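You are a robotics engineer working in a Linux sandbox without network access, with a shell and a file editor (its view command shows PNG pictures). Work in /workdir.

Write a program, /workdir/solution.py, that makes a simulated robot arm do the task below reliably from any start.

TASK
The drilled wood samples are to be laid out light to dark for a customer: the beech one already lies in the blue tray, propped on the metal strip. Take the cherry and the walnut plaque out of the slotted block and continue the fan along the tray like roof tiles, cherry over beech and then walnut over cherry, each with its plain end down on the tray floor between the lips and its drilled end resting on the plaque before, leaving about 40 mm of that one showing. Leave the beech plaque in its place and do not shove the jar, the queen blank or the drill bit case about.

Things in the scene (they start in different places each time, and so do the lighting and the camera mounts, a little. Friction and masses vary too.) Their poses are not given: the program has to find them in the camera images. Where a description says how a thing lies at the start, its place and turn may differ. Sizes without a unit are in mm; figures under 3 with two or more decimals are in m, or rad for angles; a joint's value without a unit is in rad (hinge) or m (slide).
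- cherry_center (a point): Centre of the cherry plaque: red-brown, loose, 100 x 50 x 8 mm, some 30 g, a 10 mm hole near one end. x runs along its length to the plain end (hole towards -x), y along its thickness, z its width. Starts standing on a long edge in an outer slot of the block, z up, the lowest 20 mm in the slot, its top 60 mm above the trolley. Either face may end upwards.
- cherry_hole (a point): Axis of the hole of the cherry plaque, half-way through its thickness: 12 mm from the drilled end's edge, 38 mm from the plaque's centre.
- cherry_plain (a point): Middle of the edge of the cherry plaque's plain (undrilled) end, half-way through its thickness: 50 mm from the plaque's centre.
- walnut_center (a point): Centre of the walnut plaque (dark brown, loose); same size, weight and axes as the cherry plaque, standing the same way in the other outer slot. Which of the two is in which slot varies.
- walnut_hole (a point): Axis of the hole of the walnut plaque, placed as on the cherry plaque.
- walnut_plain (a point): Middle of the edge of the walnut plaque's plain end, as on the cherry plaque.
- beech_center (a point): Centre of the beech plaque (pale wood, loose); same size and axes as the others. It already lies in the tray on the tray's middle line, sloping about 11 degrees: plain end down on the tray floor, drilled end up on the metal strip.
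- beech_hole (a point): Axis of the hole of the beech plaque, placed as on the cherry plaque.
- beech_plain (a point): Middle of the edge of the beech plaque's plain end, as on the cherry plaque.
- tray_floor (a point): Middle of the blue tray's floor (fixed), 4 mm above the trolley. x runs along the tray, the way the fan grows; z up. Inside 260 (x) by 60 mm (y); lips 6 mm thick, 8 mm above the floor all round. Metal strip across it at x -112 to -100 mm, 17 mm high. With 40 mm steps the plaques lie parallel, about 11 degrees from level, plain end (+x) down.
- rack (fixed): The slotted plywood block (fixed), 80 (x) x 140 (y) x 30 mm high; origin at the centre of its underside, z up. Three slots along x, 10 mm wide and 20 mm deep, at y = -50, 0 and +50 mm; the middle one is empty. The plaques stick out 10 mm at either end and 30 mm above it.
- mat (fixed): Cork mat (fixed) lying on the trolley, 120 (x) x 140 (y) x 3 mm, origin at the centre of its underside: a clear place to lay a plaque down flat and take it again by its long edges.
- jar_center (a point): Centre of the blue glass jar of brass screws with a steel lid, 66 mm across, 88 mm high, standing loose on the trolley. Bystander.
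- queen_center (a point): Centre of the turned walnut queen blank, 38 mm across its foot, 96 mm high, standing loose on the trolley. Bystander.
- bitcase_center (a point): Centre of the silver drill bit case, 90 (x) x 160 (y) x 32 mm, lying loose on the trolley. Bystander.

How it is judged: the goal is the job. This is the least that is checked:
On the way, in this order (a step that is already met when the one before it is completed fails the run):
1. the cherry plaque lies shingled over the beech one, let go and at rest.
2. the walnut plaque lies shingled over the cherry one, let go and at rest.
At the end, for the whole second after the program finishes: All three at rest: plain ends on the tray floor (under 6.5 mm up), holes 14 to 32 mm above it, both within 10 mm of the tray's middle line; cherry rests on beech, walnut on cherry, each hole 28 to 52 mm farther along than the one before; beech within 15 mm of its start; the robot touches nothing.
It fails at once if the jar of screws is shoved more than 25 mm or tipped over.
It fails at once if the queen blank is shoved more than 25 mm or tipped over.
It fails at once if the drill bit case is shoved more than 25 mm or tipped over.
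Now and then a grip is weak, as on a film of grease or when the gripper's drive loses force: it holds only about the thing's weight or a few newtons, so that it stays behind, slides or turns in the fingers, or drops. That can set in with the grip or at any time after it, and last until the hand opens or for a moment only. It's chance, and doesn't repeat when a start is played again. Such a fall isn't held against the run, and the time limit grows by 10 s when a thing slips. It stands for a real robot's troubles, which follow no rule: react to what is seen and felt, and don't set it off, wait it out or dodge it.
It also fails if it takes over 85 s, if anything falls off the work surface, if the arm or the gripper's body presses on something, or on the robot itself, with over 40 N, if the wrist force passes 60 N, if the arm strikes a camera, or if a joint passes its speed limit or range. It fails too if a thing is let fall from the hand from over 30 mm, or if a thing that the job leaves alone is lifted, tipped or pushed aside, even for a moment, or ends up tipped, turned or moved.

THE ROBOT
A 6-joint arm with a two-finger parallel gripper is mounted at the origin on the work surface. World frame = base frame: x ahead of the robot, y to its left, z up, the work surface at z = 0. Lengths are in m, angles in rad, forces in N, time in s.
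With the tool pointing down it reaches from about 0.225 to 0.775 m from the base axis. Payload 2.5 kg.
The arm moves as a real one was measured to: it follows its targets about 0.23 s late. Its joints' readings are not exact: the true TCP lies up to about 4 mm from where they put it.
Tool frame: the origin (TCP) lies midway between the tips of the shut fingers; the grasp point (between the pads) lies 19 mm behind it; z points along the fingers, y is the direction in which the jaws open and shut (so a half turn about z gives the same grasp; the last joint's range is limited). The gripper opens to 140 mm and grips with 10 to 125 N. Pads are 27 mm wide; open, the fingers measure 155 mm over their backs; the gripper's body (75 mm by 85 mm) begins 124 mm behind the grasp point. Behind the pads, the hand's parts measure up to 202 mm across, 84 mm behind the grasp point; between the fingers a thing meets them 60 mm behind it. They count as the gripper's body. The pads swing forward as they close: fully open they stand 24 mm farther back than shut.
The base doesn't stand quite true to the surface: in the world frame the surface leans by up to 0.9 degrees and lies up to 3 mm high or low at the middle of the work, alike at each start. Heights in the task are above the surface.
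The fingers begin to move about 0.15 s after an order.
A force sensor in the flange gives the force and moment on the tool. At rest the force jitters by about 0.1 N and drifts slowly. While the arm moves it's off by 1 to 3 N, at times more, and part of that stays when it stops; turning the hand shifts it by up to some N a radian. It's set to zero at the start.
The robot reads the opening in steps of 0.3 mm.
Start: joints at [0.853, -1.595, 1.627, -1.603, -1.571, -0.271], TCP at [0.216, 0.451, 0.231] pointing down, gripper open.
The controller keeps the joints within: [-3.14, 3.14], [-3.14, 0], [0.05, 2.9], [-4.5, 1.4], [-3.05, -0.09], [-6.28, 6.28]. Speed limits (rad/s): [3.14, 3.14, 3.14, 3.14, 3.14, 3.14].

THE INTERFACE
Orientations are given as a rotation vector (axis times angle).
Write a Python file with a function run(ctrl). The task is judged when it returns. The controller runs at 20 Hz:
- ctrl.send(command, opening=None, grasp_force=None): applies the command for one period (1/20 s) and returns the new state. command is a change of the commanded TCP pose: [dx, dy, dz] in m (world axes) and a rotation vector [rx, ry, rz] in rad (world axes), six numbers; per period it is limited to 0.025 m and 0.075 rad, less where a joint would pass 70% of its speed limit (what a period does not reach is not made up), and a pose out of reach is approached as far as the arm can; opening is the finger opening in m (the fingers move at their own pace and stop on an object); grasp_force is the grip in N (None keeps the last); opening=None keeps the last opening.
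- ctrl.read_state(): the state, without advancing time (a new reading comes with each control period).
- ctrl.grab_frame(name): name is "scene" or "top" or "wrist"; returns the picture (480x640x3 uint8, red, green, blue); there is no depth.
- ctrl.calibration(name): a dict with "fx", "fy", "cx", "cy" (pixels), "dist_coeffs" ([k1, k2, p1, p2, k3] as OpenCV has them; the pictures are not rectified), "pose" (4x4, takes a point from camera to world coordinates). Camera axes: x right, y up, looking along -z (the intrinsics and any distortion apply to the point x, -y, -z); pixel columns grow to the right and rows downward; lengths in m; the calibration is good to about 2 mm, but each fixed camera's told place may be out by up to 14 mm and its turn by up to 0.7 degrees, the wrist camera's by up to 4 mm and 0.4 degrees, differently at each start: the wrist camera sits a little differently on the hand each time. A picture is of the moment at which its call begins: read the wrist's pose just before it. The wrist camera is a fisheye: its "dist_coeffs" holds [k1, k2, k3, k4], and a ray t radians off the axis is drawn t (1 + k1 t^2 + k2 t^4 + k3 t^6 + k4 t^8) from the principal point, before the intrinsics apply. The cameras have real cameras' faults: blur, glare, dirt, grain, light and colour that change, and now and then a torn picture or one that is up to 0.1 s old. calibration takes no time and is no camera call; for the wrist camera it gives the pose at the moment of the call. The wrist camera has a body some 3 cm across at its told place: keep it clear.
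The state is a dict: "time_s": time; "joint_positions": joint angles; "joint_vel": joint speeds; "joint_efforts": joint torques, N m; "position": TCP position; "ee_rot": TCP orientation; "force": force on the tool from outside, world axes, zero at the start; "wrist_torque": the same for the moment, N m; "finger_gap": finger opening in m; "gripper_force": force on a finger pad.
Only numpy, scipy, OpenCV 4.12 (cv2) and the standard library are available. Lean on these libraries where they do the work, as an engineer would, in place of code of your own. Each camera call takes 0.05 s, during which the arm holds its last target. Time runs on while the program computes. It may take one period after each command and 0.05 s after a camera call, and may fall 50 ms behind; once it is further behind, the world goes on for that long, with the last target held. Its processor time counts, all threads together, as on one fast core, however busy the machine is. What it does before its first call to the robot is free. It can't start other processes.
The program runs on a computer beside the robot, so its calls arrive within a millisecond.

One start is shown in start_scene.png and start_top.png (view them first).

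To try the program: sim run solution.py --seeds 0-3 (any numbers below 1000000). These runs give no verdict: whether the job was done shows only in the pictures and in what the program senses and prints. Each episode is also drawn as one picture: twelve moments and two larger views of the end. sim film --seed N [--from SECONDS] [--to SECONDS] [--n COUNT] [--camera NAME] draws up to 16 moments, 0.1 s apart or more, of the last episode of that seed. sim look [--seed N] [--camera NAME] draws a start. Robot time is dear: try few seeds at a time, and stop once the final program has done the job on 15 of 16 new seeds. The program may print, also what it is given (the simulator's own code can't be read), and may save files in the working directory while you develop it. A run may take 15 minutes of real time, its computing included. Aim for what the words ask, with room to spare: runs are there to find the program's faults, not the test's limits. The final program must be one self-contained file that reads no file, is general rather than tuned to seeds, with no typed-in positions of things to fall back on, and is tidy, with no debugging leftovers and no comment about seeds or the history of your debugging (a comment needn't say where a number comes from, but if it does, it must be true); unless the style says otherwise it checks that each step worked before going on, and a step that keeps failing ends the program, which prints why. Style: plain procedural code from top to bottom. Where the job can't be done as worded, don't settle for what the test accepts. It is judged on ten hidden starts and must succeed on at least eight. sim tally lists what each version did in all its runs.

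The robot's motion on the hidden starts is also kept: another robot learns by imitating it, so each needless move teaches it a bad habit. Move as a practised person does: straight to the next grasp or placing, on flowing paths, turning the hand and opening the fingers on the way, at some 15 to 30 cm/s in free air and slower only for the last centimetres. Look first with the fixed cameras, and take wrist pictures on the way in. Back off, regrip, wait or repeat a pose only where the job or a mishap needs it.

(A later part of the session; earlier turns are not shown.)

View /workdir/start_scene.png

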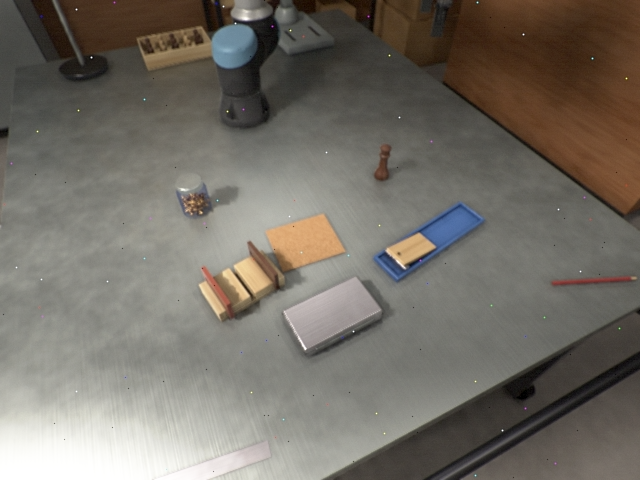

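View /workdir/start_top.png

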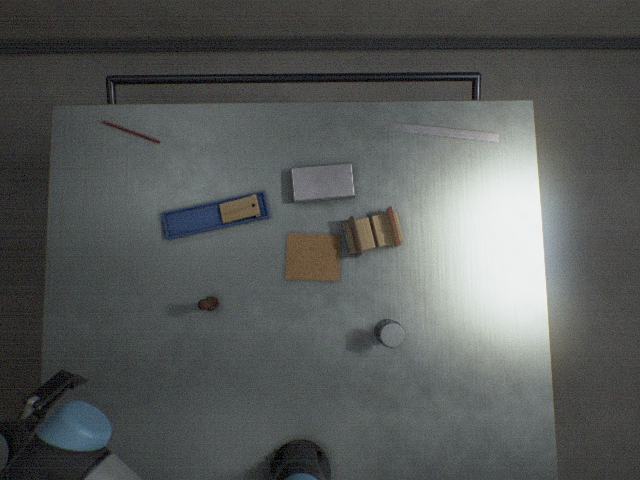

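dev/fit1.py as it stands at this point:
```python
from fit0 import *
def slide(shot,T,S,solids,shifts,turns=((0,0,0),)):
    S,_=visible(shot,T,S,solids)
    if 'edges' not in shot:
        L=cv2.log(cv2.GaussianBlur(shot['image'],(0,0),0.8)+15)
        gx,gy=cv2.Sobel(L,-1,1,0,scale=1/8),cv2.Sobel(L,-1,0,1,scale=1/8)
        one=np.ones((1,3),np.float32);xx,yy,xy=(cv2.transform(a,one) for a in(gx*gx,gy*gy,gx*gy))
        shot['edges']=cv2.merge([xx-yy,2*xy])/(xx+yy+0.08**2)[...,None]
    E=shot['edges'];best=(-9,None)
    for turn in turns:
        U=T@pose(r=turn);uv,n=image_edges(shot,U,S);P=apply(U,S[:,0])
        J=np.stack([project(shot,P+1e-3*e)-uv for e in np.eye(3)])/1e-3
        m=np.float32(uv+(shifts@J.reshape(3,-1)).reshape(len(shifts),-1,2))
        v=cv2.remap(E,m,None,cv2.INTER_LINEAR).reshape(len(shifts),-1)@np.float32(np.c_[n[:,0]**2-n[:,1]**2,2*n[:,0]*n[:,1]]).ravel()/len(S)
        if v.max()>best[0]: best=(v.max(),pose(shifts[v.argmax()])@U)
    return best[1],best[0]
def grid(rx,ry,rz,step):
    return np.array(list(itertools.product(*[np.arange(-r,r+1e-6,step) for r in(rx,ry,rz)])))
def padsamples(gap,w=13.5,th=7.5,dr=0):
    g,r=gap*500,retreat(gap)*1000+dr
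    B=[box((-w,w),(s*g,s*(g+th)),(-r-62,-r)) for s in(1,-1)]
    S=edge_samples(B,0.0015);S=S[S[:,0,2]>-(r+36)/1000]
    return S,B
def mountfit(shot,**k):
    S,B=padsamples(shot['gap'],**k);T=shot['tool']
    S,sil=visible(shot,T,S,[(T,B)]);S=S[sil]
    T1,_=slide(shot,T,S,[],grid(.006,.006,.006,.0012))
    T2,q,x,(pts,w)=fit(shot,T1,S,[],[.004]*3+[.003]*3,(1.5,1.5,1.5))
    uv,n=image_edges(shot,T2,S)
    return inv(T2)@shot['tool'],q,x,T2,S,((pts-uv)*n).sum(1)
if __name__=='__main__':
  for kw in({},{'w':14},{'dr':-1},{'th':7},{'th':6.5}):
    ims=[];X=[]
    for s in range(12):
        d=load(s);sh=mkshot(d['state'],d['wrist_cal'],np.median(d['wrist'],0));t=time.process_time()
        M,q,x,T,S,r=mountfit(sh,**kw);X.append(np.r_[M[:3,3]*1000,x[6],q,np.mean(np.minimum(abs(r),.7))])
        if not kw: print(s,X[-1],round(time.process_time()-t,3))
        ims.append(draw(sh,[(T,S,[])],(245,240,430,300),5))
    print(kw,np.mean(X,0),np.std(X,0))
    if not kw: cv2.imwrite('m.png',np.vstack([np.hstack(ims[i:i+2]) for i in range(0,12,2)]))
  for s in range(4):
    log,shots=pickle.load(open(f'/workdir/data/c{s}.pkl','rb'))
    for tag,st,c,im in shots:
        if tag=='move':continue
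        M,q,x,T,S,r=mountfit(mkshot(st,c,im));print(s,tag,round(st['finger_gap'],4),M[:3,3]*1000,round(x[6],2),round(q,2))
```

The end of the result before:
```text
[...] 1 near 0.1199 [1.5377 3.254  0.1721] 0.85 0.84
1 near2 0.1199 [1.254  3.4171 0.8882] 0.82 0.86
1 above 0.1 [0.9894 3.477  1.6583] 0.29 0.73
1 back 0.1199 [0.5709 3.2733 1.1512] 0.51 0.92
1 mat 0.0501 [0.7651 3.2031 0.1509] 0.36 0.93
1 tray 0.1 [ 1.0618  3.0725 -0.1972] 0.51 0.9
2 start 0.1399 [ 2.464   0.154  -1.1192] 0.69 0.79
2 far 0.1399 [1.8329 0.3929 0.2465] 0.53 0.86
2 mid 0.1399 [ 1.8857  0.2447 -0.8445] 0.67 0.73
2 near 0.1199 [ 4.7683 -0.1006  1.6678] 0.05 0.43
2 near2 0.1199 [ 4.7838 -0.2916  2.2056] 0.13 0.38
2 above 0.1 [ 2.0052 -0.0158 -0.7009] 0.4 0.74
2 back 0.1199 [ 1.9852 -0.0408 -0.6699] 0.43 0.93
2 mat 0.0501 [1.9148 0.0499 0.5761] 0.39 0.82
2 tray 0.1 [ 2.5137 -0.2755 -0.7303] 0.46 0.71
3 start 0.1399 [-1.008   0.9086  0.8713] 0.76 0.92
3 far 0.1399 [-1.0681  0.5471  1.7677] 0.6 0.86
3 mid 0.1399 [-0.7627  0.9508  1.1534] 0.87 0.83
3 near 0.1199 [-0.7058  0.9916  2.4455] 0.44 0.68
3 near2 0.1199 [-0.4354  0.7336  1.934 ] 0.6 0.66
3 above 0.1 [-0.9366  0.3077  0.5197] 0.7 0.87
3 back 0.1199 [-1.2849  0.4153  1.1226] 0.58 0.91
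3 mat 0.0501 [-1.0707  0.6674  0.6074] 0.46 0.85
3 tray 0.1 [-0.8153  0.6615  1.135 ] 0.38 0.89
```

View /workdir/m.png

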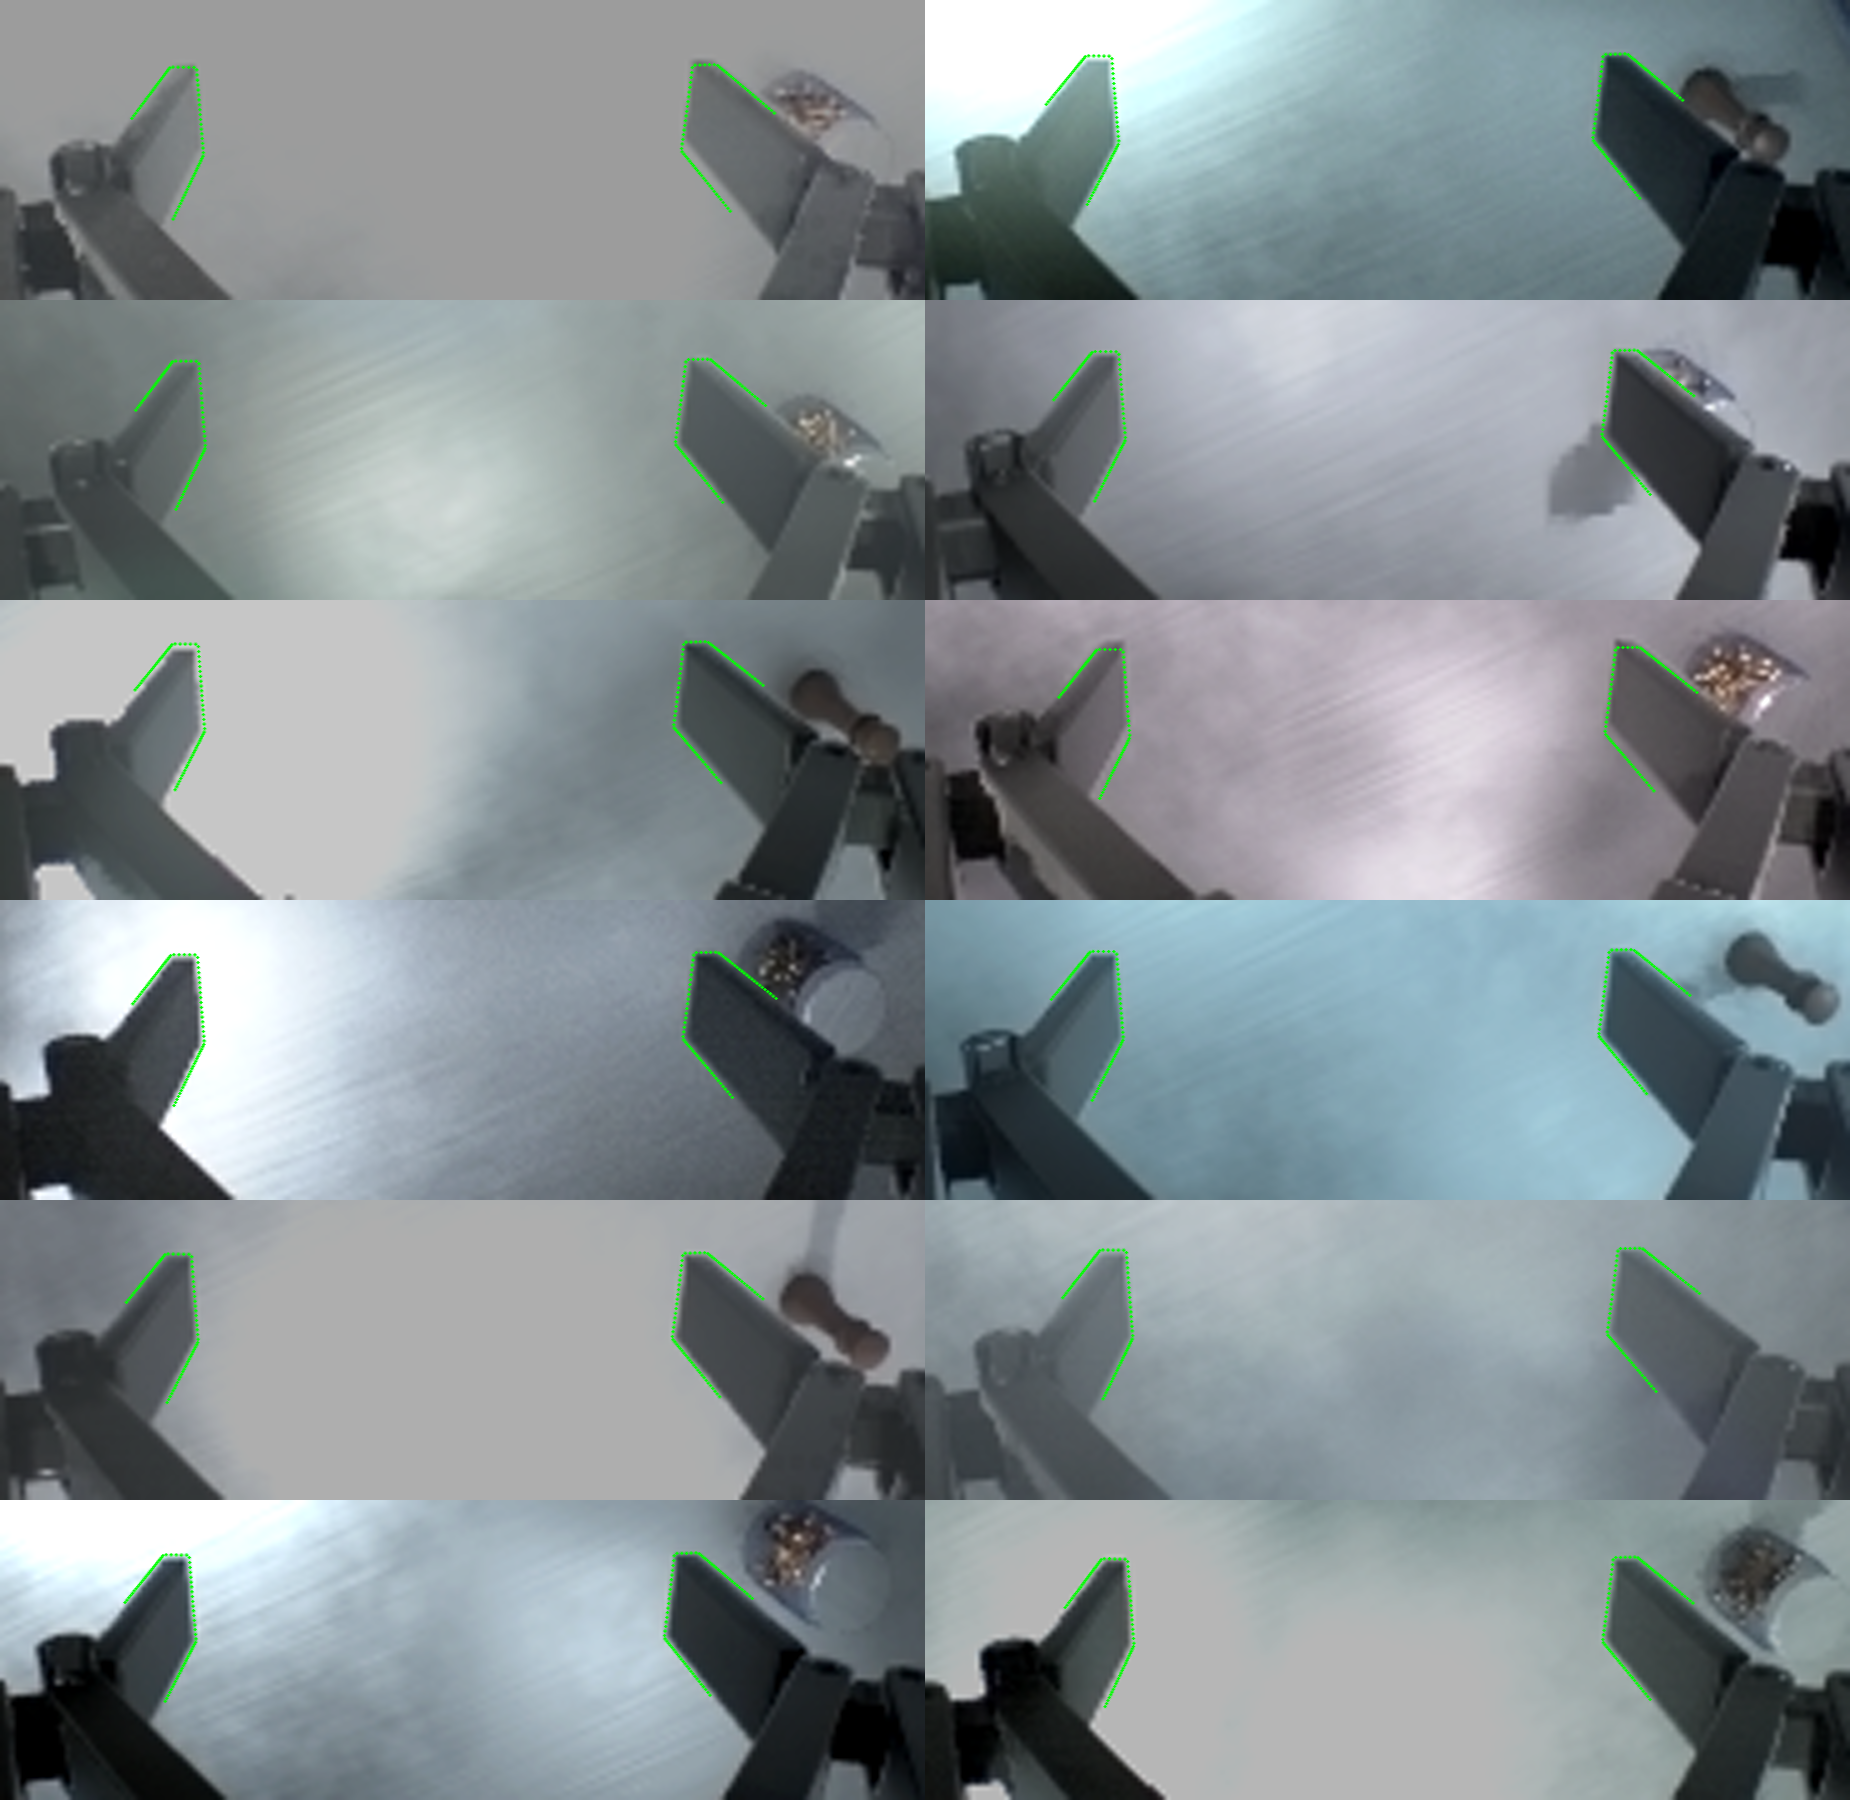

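```bash
cd /workdir; cat > dev/fit2.py <<'E'
from fit1 import *
from scipy.optimize import least_squares
def measure(shot,T,S,reach,gamma):
    uv,n=image_edges(shot,T,S);k=np.arange(-reach-1,reach+1.01,0.25)
    img=(shot['image']/255)**gamma*255
    prof=sum(cv2.remap(img,np.float32(uv[:,None]+k[:,None]*n[:,None]+j*(n[:,None,::-1]*[1,-1])),None,cv2.INTER_LINEAR) for j in(-1,0,1))/3
    diff=prof[:,4:]-prof[:,:-4];g=np.linalg.norm(diff,axis=2);k=k[2:-2]
    w=np.maximum(g-0.5*g.max(1)[:,None],0);off=(w*k).sum(1)/(w.sum(1)+1e-9)
    return uv+off[:,None]*n,n,g.max(1)/(prof.mean((1,2))+5)
for gamma in(1,2.2):
    obs=[]
    for s in range(1,12):
        d=load(s);sh=mkshot(d['state'],d['wrist_cal'],np.median(d['wrist'],0))
        M,q,x,T,S,r=mountfit(sh);obs.append((sh,S,*measure(sh,T,S,2,gamma)))
    def res(p):
        out=[]
        for i,(sh,S,uv,n,c) in enumerate(obs):
            P=S[:,0].copy();g=sh['gap']/2;r=retreat(sh['gap'])
            P[:,0]*=1+p[0]/13.5;out_=abs(P[:,1])-g
            P[:,1]+=np.sign(P[:,1])*(p[1]*out_/7.5+p[2]*(P[:,2]+r))
            e=((project(sh,apply(sh['tool']@pose(p[3+6*i:6+6*i]/1000,p[6+6*i:9+6*i]/1000),P))-uv)*n).sum(1)
            out+=[e,p[6+6*i:9+6*i]/3]
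        return np.concatenate(out)
    o=least_squares(res,np.zeros(3+66),loss='soft_l1',f_scale=.3);print(gamma,o.x[:3],o.cost,o.x[3:].reshape(-1,6).mean(0),o.x[3:].reshape(-1,6).std(0));print(o.x[3:].reshape(-1,6)[:,:3].T)
RK={0:[0.606,-0.253,0.087],1:[0.558,-0.271,-0.087],2:[0.612,-0.265,-0.262],3:[0.57,-0.235,-0.175]}
FULL=RACK+[box((-50,50),(y-4,y+4),(10,60)) for y in(-50,50)];SF=edge_samples(FULL,.004)
ims=[]
for s in range(4):
    log,shots=pickle.load(open(f'/workdir/data/c{s}.pkl','rb'))
    Ms=[mountfit(mkshot(st,c,im)) for tag,st,c,im in shots if tag!='move'];M=pose(np.median([m[0][:3,3] for m in Ms if m[1]>.72],0));print(s,M[:3,3]*1000)
    for tag,st,c,im in shots:
        if tag not in('mid','near','near2','above','back'):continue
        sh=mkshot(st,c,im,M);T=pose([*RK[s][:2],0],[0,0,RK[s][2]]);sol=lambda T:[(T,FULL),(sh['tool'],pads(sh['gap']))]
        T,sc=slide(sh,T,SF,sol(T),grid(.03,.03,0,.002),[(0,0,a) for a in(-.06,-.03,0,.03,.06)])
        out=[]
        for gam in(1,2.2):
            sh2=dict(sh,image=(sh['image']/255)**gam*255 if gam==1 else (sh['image']/255)**gam*255*2)
            U,q,x,_=fit(sh2,T,SF,sol(T),[.01,.01,.005,.015,.015,.05]);out.append(np.r_[U[:3,3]*1000,np.degrees(Rot.from_matrix(U[:3,:3]).as_euler('xyz')),x[6],q].round(2))
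        print(s,tag.ljust(6),round(sc,2),*out)
        if tag in('near','above','back'): ims.append(draw(sh,[(U,SF,sol(U))],(250,200,410,300),4))
cv2.imwrite('/workdir/m.png',np.vstack([np.hstack(ims[i:i+3]) for i in range(0,12,3)]))
E
python3 dev/fit2.py
```

View /workdir/m.png

```text
1 [-0.9967 -1.5516 -0.0021] 28.912621117359485 [ 1.1571 -1.0043 -1.8895 -0.4359  0.0116  0.2458] [1.6236 1.4444 1.4515 0.5371 0.1147 1.5964]
[[ 0.3902 -1.601   1.8228  2.7742  4.1879  1.5974  1.7825  0.8801  2.1736 -0.19   -1.09  ]
 [-3.4108 -0.301  -1.078  -0.8747  0.0595  0.2904 -1.8884 -1.9469  0.9433 -3.4234  0.5821]
 [-1.9763 -1.4583 -3.6504 -0.1486 -1.0459 -4.5378 -2.8371 -2.4544 -2.4946  0.6408 -0.8224]]
2.2 [-0.8028 -1.4134 -0.0043] 35.45111496016143 [ 1.0599 -0.9974 -1.5185 -0.3228  0.0059  0.0247] [1.6508 1.4479 1.4578 0.5078 0.0976 1.7931]
[[ 0.2534 -1.7445  1.7297  2.6586  4.174   1.5591  1.6951  0.7639  2.0693 -0.2761 -1.2239]
 [-3.4392 -0.2984 -1.1158 -0.8647  0.0734  0.3282 -1.9007 -1.9452  0.9571 -3.3633  0.5971]
 [-1.5394 -1.2021 -3.1635 -0.0009 -0.7241 -4.024  -2.5347 -2.1419 -2.2489  1.3734 -0.4976]]
0 [ 1.4119 -0.3245  0.0748]
0 mid    0.62 [ 599.02 -259.02    3.29   -0.61   -0.14    5.59    0.04    0.64] [ 598.86 -258.72    3.13   -0.44   -0.02    5.59    0.02    0.8 ]
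0 near   0.64 [ 599.15 -258.57    2.98   -0.59   -0.02    5.91    0.06    0.69] [ 598.88 -258.36    2.72   -0.38    0.08    5.71   -0.04    0.78]
0 near2  0.56 [ 598.99 -257.08    3.26   -0.46   -0.08    5.54    0.14    0.66] [ 598.87 -256.96    3.45   -0.47    0.01    5.49    0.07    0.77]
0 above  0.47 [ 600.09 -257.07    2.13    0.57   -0.03    6.58    0.1     0.58] [ 599.98 -257.08    2.42    0.67   -0.04    6.45    0.07    0.7 ]
0 back   0.61 [ 599.48 -254.97    0.55    0.11   -0.8     5.89    0.22    0.67] [ 599.58 -255.17    0.73    0.08   -0.77    5.79    0.17    0.74]
1 [0.9979 3.2637 0.5301]
1 mid    0.68 [ 569.52 -297.15    1.88   -0.09   -0.37   -2.56    0.05    0.74] [ 569.59 -297.99    1.44    0.1    -0.52   -2.55   -0.06    0.72]
1 near   0.66 [ 569.22 -295.62    2.6    -0.15   -0.35   -2.47    0.09    0.77] [ 569.13 -294.81    2.83   -0.1    -0.27   -2.66   -0.08    0.67]
1 near2  0.67 [ 569.08 -295.25    3.     -0.31   -0.63   -2.36    0.08    0.71] [ 569.08 -295.33    2.85   -0.45   -0.63   -2.48   -0.01    0.64]
1 above  0.49 [ 568.88 -295.88   -0.3     0.5    -0.09   -2.96   -0.06    0.59] [ 568.94 -295.76   -0.15    0.61   -0.09   -3.05   -0.09    0.7 ]
1 back   0.79 [ 568.91 -297.03    2.06   -0.1    -0.39   -2.32    0.06    0.82] [ 568.81 -296.99    1.76   -0.3    -0.3    -2.34   -0.04    0.76]
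2 [ 1.95    0.102  -0.6854]
2 mid    0.63 [ 600.14 -269.37    2.5    -0.07   -0.37  -12.86    0.02    0.65] [ 600.07 -269.62    2.17    0.2    -0.35  -12.75   -0.08    0.72]
2 near   0.6 [ 599.7  -270.58    1.64   -0.48   -0.64  -12.92   -0.01    0.68] [ 599.6  -270.88    1.22   -0.32   -0.76  -12.8    -0.06    0.76]
2 near2  0.53 [ 599.83 -269.79    1.83   -0.39   -0.4   -12.96    0.05    0.6 ] [ 599.9  -269.73    1.58   -0.16   -0.58  -12.81   -0.04    0.7 ]
2 above  0.45 [ 598.98 -268.95    0.82    0.39   -0.05  -13.16   -0.08    0.55] [ 599.1  -268.87    0.73    0.45   -0.06  -13.27   -0.12    0.65]
2 back   0.74 [ 597.68 -267.68    1.43   -0.25    0.13  -12.05    0.13    0.8 ] [ 597.49 -267.92    1.74   -0.16    0.25  -11.96    0.07    0.82]
3 [-1.008   0.6615  1.1226]
3 mid    0.65 [ 567.85 -229.12    2.52   -0.43   -0.61   -9.34   -0.08    0.62] [ 568.04 -228.79    2.84   -0.44   -0.7    -9.31   -0.11    0.69]
3 near   0.63 [ 567.45 -230.86    1.33   -0.59   -0.61   -9.77    0.11    0.63] [ 567.99 -229.79    2.     -0.58   -0.86   -9.2    -0.05    0.81]
3 near2  0.6 [ 568.   -228.75    1.99   -0.51   -0.82  -10.09   -0.02    0.55] [ 567.96 -229.62    0.81   -0.22   -0.8    -9.91    0.      0.67]
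3 above  0.49 [ 567.72 -227.8     0.23    0.55    0.     -9.81   -0.09    0.61] [ 568.38 -227.99    0.68    0.6     0.05   -9.92   -0.19    0.68]
3 back   0.74 [ 568.44 -228.34    1.08   -0.44   -0.06   -8.22    0.11    0.74] [ 568.32 -229.69    1.29   -0.79   -0.08   -8.06    0.11    0.73]
```

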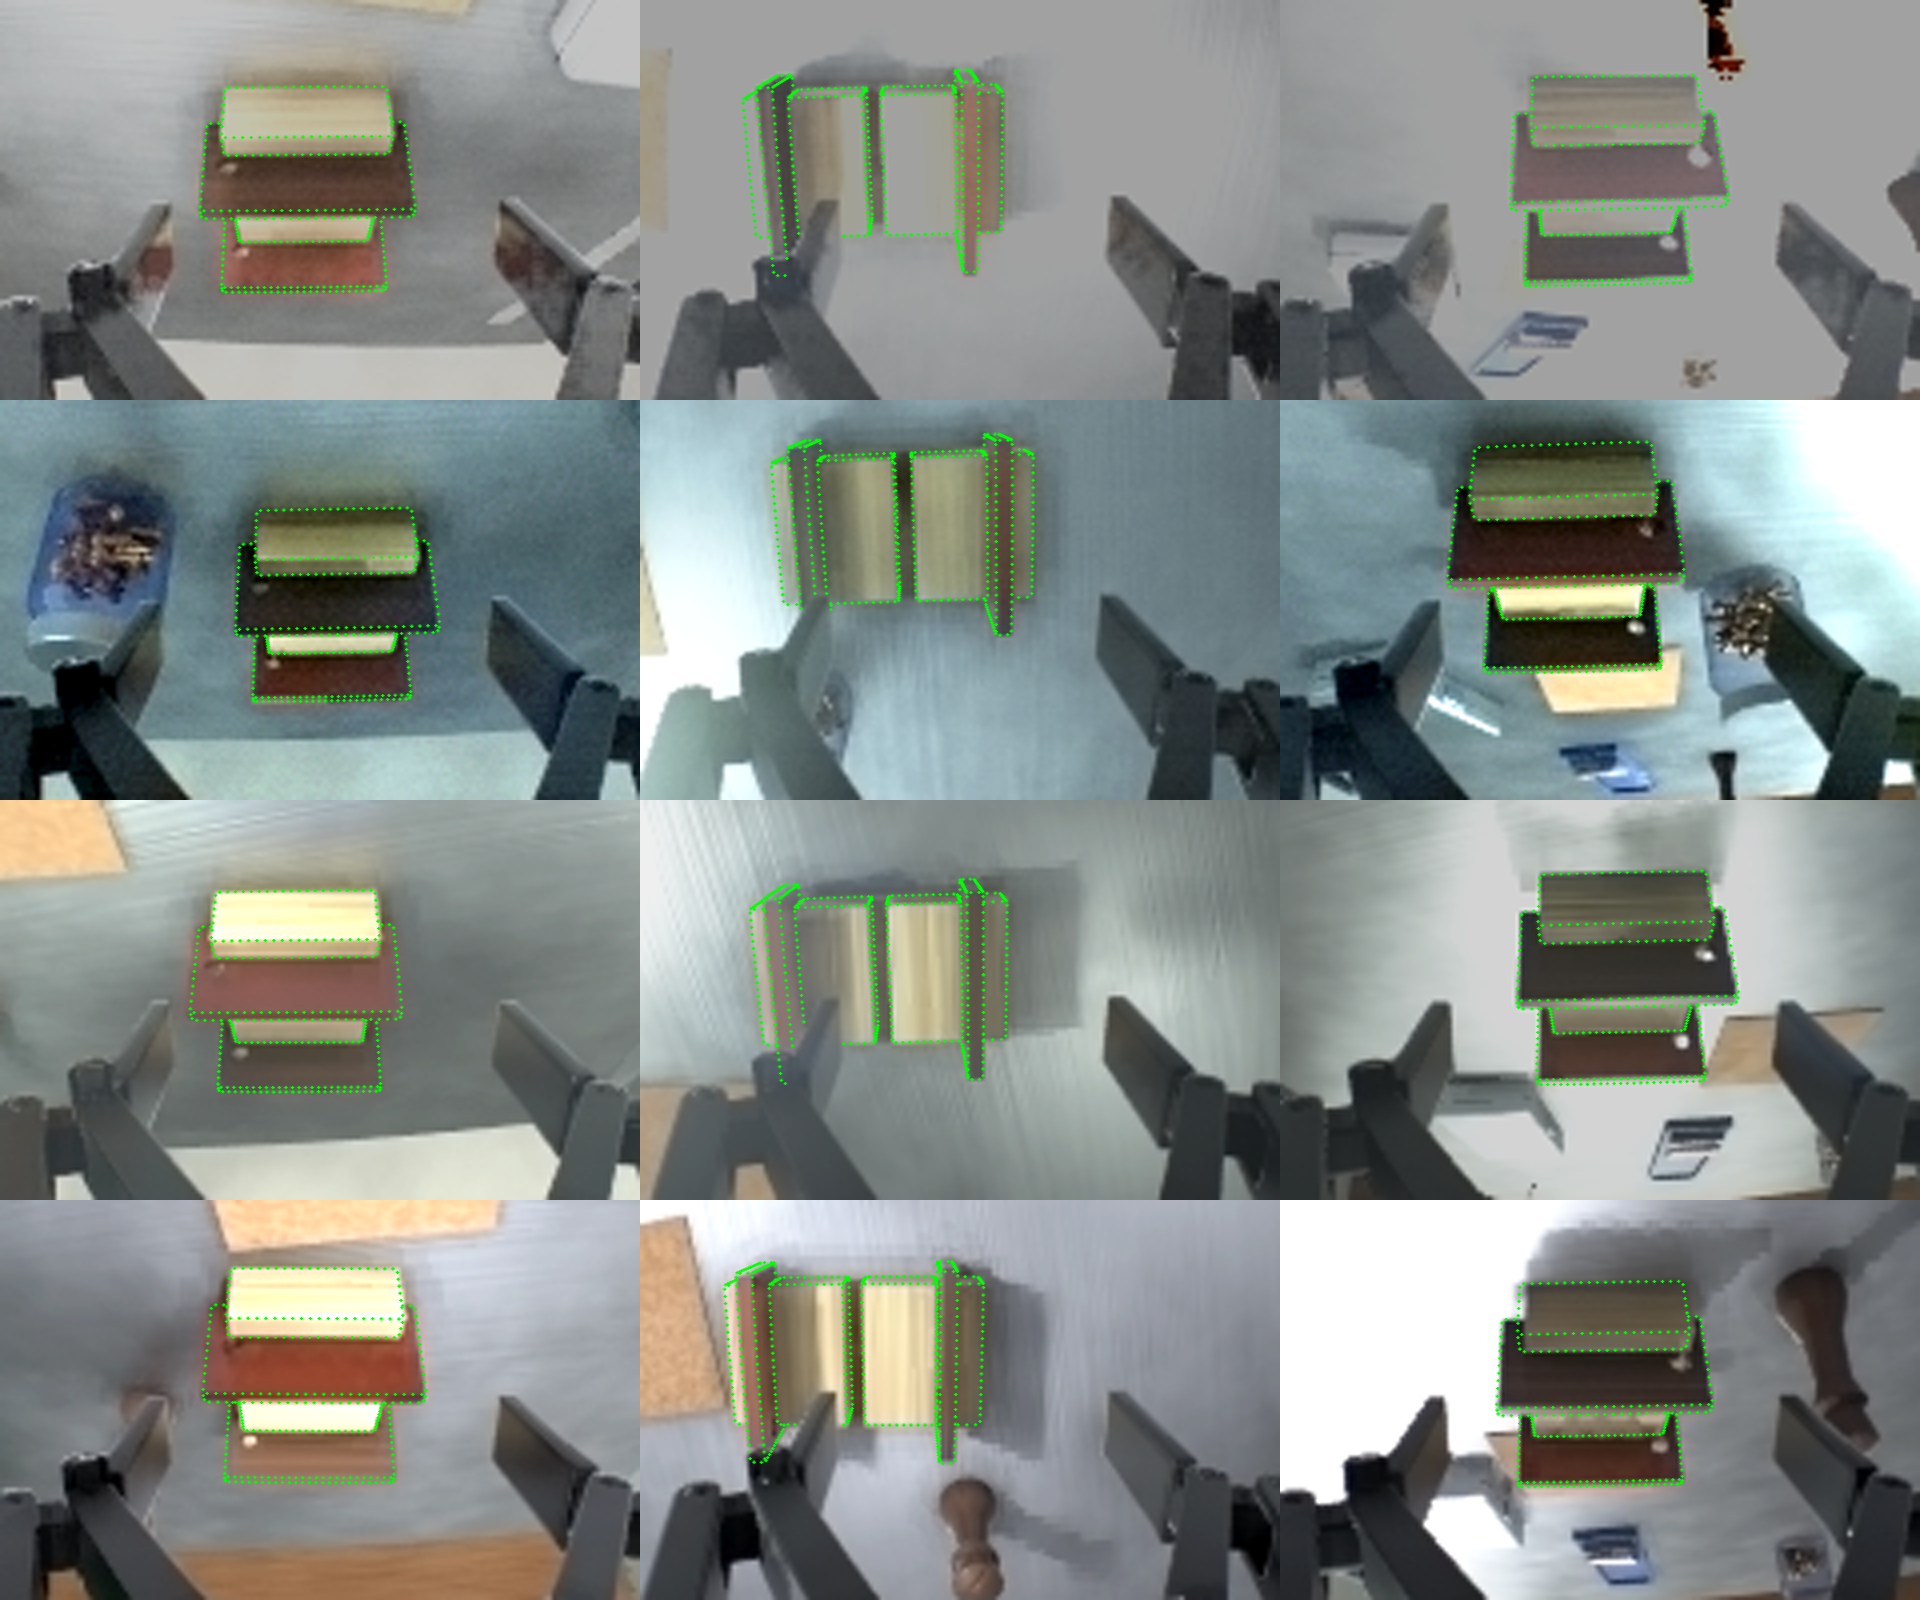

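```bash
cd /workdir; cat > dev/fit3.py <<'E'
from fit1 import *
TR={0:[0.645,0.188,1.309],1:[0.537,0.314,1.833],2:[0.612,0.218,1.396],3:[0.597,0.251,1.658],4:[0.597,0.26,1.309],5:[0.651,0.233,1.484],6:[0.582, 0.158, 1.484],7:[0.624, 0.203, 1.484],8:[0.585, 0.263, 1.745],9:[0.588, 0.257, 1.745],10:[0.651, 0.275, 1.396],11:[0.582, 0.194, 1.309]}
PL=[box((-50,50),(-25,25),(-4,4))];SP=edge_samples(PL,.003);ST=edge_samples(TRAY,.007)
B0=pose([-.0608,0,.0135],[0,np.radians(11),0])
def mv(T,S): return np.concatenate([apply(T,S[:,:1]),S[:,1:]@T[:3,:3].T],1)
SA=np.r_[ST,mv(B0,SP)]
f=lambda U:np.r_[U[:3,3]*1000,np.degrees(Rot.from_matrix(U[:3,:3]).as_euler('xyz'))].round(1)
def do(sh,s,tag,r=.036):
    T=pose([*TR[s][:2],.004],[0,0,TR[s][2]]);sol=lambda T:[(T,TRAY),(T@B0,PL)]+([hand(sh)] if 'tool' in sh else [])
    T,sc=slide(sh,T,SA,sol(T),grid(r,r,0,.002),[(0,0,a) for a in np.arange(-.08,.09,.02)])
    U,q,x,_=fit(sh,T,SA,sol(T),[.01,.01,.004,.01,.01,.05],bias_sigma=.01)
    U2,q2,x,_=fit(sh,U,ST,sol(U),[.01,.01,.001,.003,.003,.05],bias_sigma=.01)
    B,q3,x,_=fit(sh,U@B0,SP,sol(U),[.01,.01,.001,.003,.02,.05],bias_sigma=.01)
    print(s,tag.ljust(6),round(sc,2),f(U),round(q,2),'beech in tray',f(inv(U2)@B),round(q2,2),round(q3,2))
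    c=np.int32(project(sh,U[:3,3]));return draw(sh,[(U,SA,sol(U))],(c[0]-80,c[1]-60,c[0]+80,c[1]+60),3)
for s in range(12):
    d=load(s);do(dict(d['top_cal'],image=np.median(d['top'],0).astype(np.float32)),s,'top',.008)
ims=[]
for s in range(4):
    log,shots=pickle.load(open(f'/workdir/data/c{s}.pkl','rb'))
    Ms=[mountfit(mkshot(st,c,im)) for tag,st,c,im in shots if tag!='move'];M=pose(np.median([m[0][:3,3] for m in Ms if m[1]>.72],0))
    row=[do(mkshot(st,c,im,M),s,tag) for tag,st,c,im in shots[:8]+shots[-1:]];ims.append(np.hstack([row[i] for i in(0,3,5,8)]))
cv2.imwrite('/workdir/m.png',np.vstack(ims))
E
python3 dev/fit3.py
```

View /workdir/m.png

```text
0 top    0.55 [645.8 184.7   5.4   0.   -0.2  73.8] 0.52 beech in tray [-63.3   5.5  13.8   0.3  11.1  -0.2] 0.59 0.75
1 top    0.69 [537.8 312.4   4.9  -0.1  -0.1 103. ] 0.62 beech in tray [-63.2  -0.3  13.9  -0.   10.7  -0. ] 0.5 0.87
2 top    0.76 [612.8 215.9   4.9  -0.1  -0.   78.1] 0.68 beech in tray [-63.5   0.   13.7  -0.   10.9  -0.3] 0.63 0.91
3 top    0.66 [598.1 250.1   4.   -0.   -0.1  91.8] 0.63 beech in tray [-63.   -0.1  13.8   0.1  11.    0.6] 0.49 0.83
4 top    0.67 [595.2 256.3   6.   -0.1  -0.2  77.2] 0.62 beech in tray [-61.9  -0.1  13.6   0.   11.    0.1] 0.51 0.84
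5 top    0.64 [650.6 231.1   2.8  -0.1   0.2  83.3] 0.6 beech in tray [-63.7  -0.6  14.   -0.1  11.1  -0.3] 0.51 0.83
6 top    0.71 [579.5 155.8   5.   -0.   -0.1  86.5] 0.64 beech in tray [-63.2   0.1  13.9  -0.   10.8  -0.1] 0.55 0.91
7 top    0.69 [621.5 201.5   4.5   0.   -0.2  84.2] 0.62 beech in tray [-62.8  -1.7  13.8  -0.4  10.8  -1.7] 0.6 0.86
8 top    0.72 [585.6 258.7   4.2  -0.    0.   96.1] 0.55 beech in tray [-63.1   1.1  13.5   0.3  11.    1.1] 0.51 0.82
9 top    0.72 [587.9 253.1   6.   -0.1  -0.2  97.6] 0.69 beech in tray [-62.   -0.5  13.6   0.   11.1   0.2] 0.65 0.83
10 top    0.66 [651.6 271.3   4.8   0.   -0.2  77.8] 0.61 beech in tray [-63.5   0.8  13.9   0.4  10.9   1.7] 0.5 0.84
11 top    0.64 [581.7 190.4   4.    0.   -0.   74.9] 0.56 beech in tray [-62.8   2.1  13.6   0.3  11.    1. ] 0.48 0.88
0 start  0.58 [633.5 183.7   4.8  -0.1   0.   75.8] 0.6 beech in tray [-63.5  -0.5  13.7   0.1  11.2   0.9] 0.55 0.68
0 move   0.59 [633.6 182.8   4.7  -0.2   0.   75.9] 0.56 beech in tray [-61.1   0.3  13.5   0.1  11.2   0.2] 0.53 0.63
0 move   0.52 [635.1 181.5   3.7  -0.1  -0.   75.7] 0.5 beech in tray [-59.8  -0.1  13.4  -0.1  11.1  -0.6] 0.49 0.53
0 move   0.49 [635.6 182.1   4.5  -0.1  -0.   75.6] 0.42 beech in tray [-59.9  -0.2  13.5  -0.1  11.1  -0.5] 0.4 0.47
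0 move   0.54 [633.9 182.9   7.3  -0.1   0.   76.2] 0.37 beech in tray [-61.9  -0.2  13.6  -0.2  11.   -0.9] 0.35 0.51
0 move   0.55 [639.6 179.2   1.7   0.    0.1  75.1] 0.39 beech in tray [-60.3   5.2  13.6   0.   11.    0.2] 0.44 0.54
0 move   0.55 [638.4 178.8   7.8   0.   -0.   74.4] 0.47 beech in tray [-61.4   1.4  13.9   0.3  10.8   1. ] 0.46 0.6
0 far    0.57 [636.6 179.2   8.5   0.1  -0.1  75.3] 0.57 beech in tray [-61.1  -0.5  13.9   0.1  11.   -0.6] 0.51 0.89
0 tray   0.6 [636.3 179.3   1.3  -0.   -0.   76.2] 0.64 beech in tray [-61.8   0.1  13.9  -0.1  11.   -0.4] 0.6 0.9
1 start  0.66 [547.8 295.9   7.   -0.1   0.1 102.6] 0.62 beech in tray [-65.2  -0.7  13.5   0.   10.9   0.3] 0.58 0.71
1 move   0.65 [547.7 296.1   7.4  -0.1   0.  102.7] 0.59 beech in tray [-63.2  -0.8  13.6   0.   10.9   0.3] 0.51 0.73
1 move   0.66 [547.8 295.1   8.2  -0.2   0.  102.7] 0.58 beech in tray [-64.2  -1.2  13.6   0.1  11.    0.7] 0.51 0.8
1 move   0.69 [548.9 293.6   8.7  -0.1   0.1 102.9] 0.6 beech in tray [-64.6  -1.   13.6  -0.   11.2   0.1] 0.46 0.92
1 move   0.69 [550.  292.2   9.8   0.    0.  103.2] 0.57 beech in tray [-61.   -0.7  13.6  -0.1  11.   -0.1] 0.5 0.81
1 move   0.62 [552.3 289.4   8.   -0.1  -0.1 103.2] 0.5 beech in tray [-59.   -0.9  13.5  -0.1  10.8   0. ] 0.35 0.84
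1 move   0.59 [551.3 290.4   2.2   0.1  -0.3 103. ] 0.5 beech in tray [-57.6  -0.5  13.5  -0.1  11.1  -0.4] 0.36 0.78
1 far    0.58 [550.7 291.7   0.7  -0.   -0.1 103. ] 0.52 beech in tray [-62.5   0.1  13.7  -0.   11.2  -0.1] 0.42 0.8
1 tray   0.7 [550.  291.6   6.1   0.   -0.2 103. ] 0.65 beech in tray [-62.4  -0.3  13.7  -0.   10.9   0. ] 0.55 0.98
2 start  0.63 [602.5 206.9   4.9  -0.1   0.   77.8] 0.61 beech in tray [-62.9   0.9  13.6   0.1  11.1  -0. ] 0.53 0.74
2 move   0.63 [602.4 206.    4.6  -0.1  -0.   77.9] 0.62 beech in tray [-61.4  -0.7  13.5   0.   11.1   0.3] 0.54 0.74
2 move   0.56 [602.5 206.4   4.9  -0.1  -0.   77.8] 0.51 beech in tray [-62.5   0.6  13.5  -0.   11.2  -0.1] 0.43 0.64
2 move   0.59 [601.4 207.6   6.   -0.1   0.1  78.3] 0.49 beech in tray [-64.4  -2.   13.4  -0.2  11.3  -0.4] 0.34 0.88
2 move   0.58 [602.7 208.4   9.4  -0.1   0.1  76.6] 0.35 beech in tray [-64.7   2.4  13.7   0.1  11.2   0.1] 0.27 0.66
2 move   0.58 [604.1 207.1   7.8   0.   -0.   77.9] 0.41 beech in tray [-61.2   1.4  13.5   0.   10.9  -0.3] 0.23 0.8
2 move   0.59 [604.  206.8   3.5   0.1  -0.   77.5] 0.52 beech in tray [-63.6   0.5  13.5  -0.1  11.   -0.6] 0.43 0.72
2 far    0.58 [603.4 207.3   2.1   0.    0.1  77.6] 0.62 beech in tray [-63.2   0.3  13.7  -0.1  11.1  -0.5] 0.6 0.73
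2 tray   0.61 [601.4 207.9   5.    0.   -0.   77.7] 0.7 beech in tray [-61.4  -0.5  13.6   0.   11.    0.4] 0.59 0.98
3 start  0.75 [594.1 260.4   7.9  -0.2   0.1  91.9] 0.62 beech in tray [-62.7  -0.   13.7   0.1  11.2   0.7] 0.61 0.7
3 move   0.75 [593.9 260.5   8.3  -0.3   0.1  91.9] 0.61 beech in tray [-62.2   0.   13.7   0.1  11.2   0.4] 0.59 0.72
3 move   0.68 [595.1 258.6   8.6  -0.2   0.1  92. ] 0.63 beech in tray [-62.1  -1.7  13.5   0.1  11.1   1. ] 0.54 0.76
3 move   0.68 [596.6 255.6   5.4  -0.1   0.1  93.3] 0.52 beech in tray [-58.5  -5.   13.4  -0.2  11.2   0.1] 0.41 0.8
3 move   0.67 [596.1 256.8   9.7  -0.1   0.1  93.2] 0.53 beech in tray [-63.2  -2.7  13.7  -0.2  11.1  -0.1] 0.4 0.94
3 move   0.69 [602.5 253.4   4.9  -0.    0.1  90.5] 0.44 beech in tray [-60.8   2.5  13.8   0.3  10.9   1.2] 0.42 0.81
3 move   0.71 [601.8 253.5   8.5   0.1   0.1  91.4] 0.57 beech in tray [-59.3   1.   13.1   0.1  10.9   0.4] 0.5 0.84
3 far    0.7 [601.  254.2   6.2   0.2   0.1  91.6] 0.59 beech in tray [-57.8   0.7  13.4   0.1  11.3   0.4] 0.55 0.78
3 tray   0.74 [597.5 254.2   2.3   0.    0.1  93.4] 0.59 beech in tray [-59.6  -1.4  13.4  -0.3  10.9  -1.4] 0.54 0.98
```

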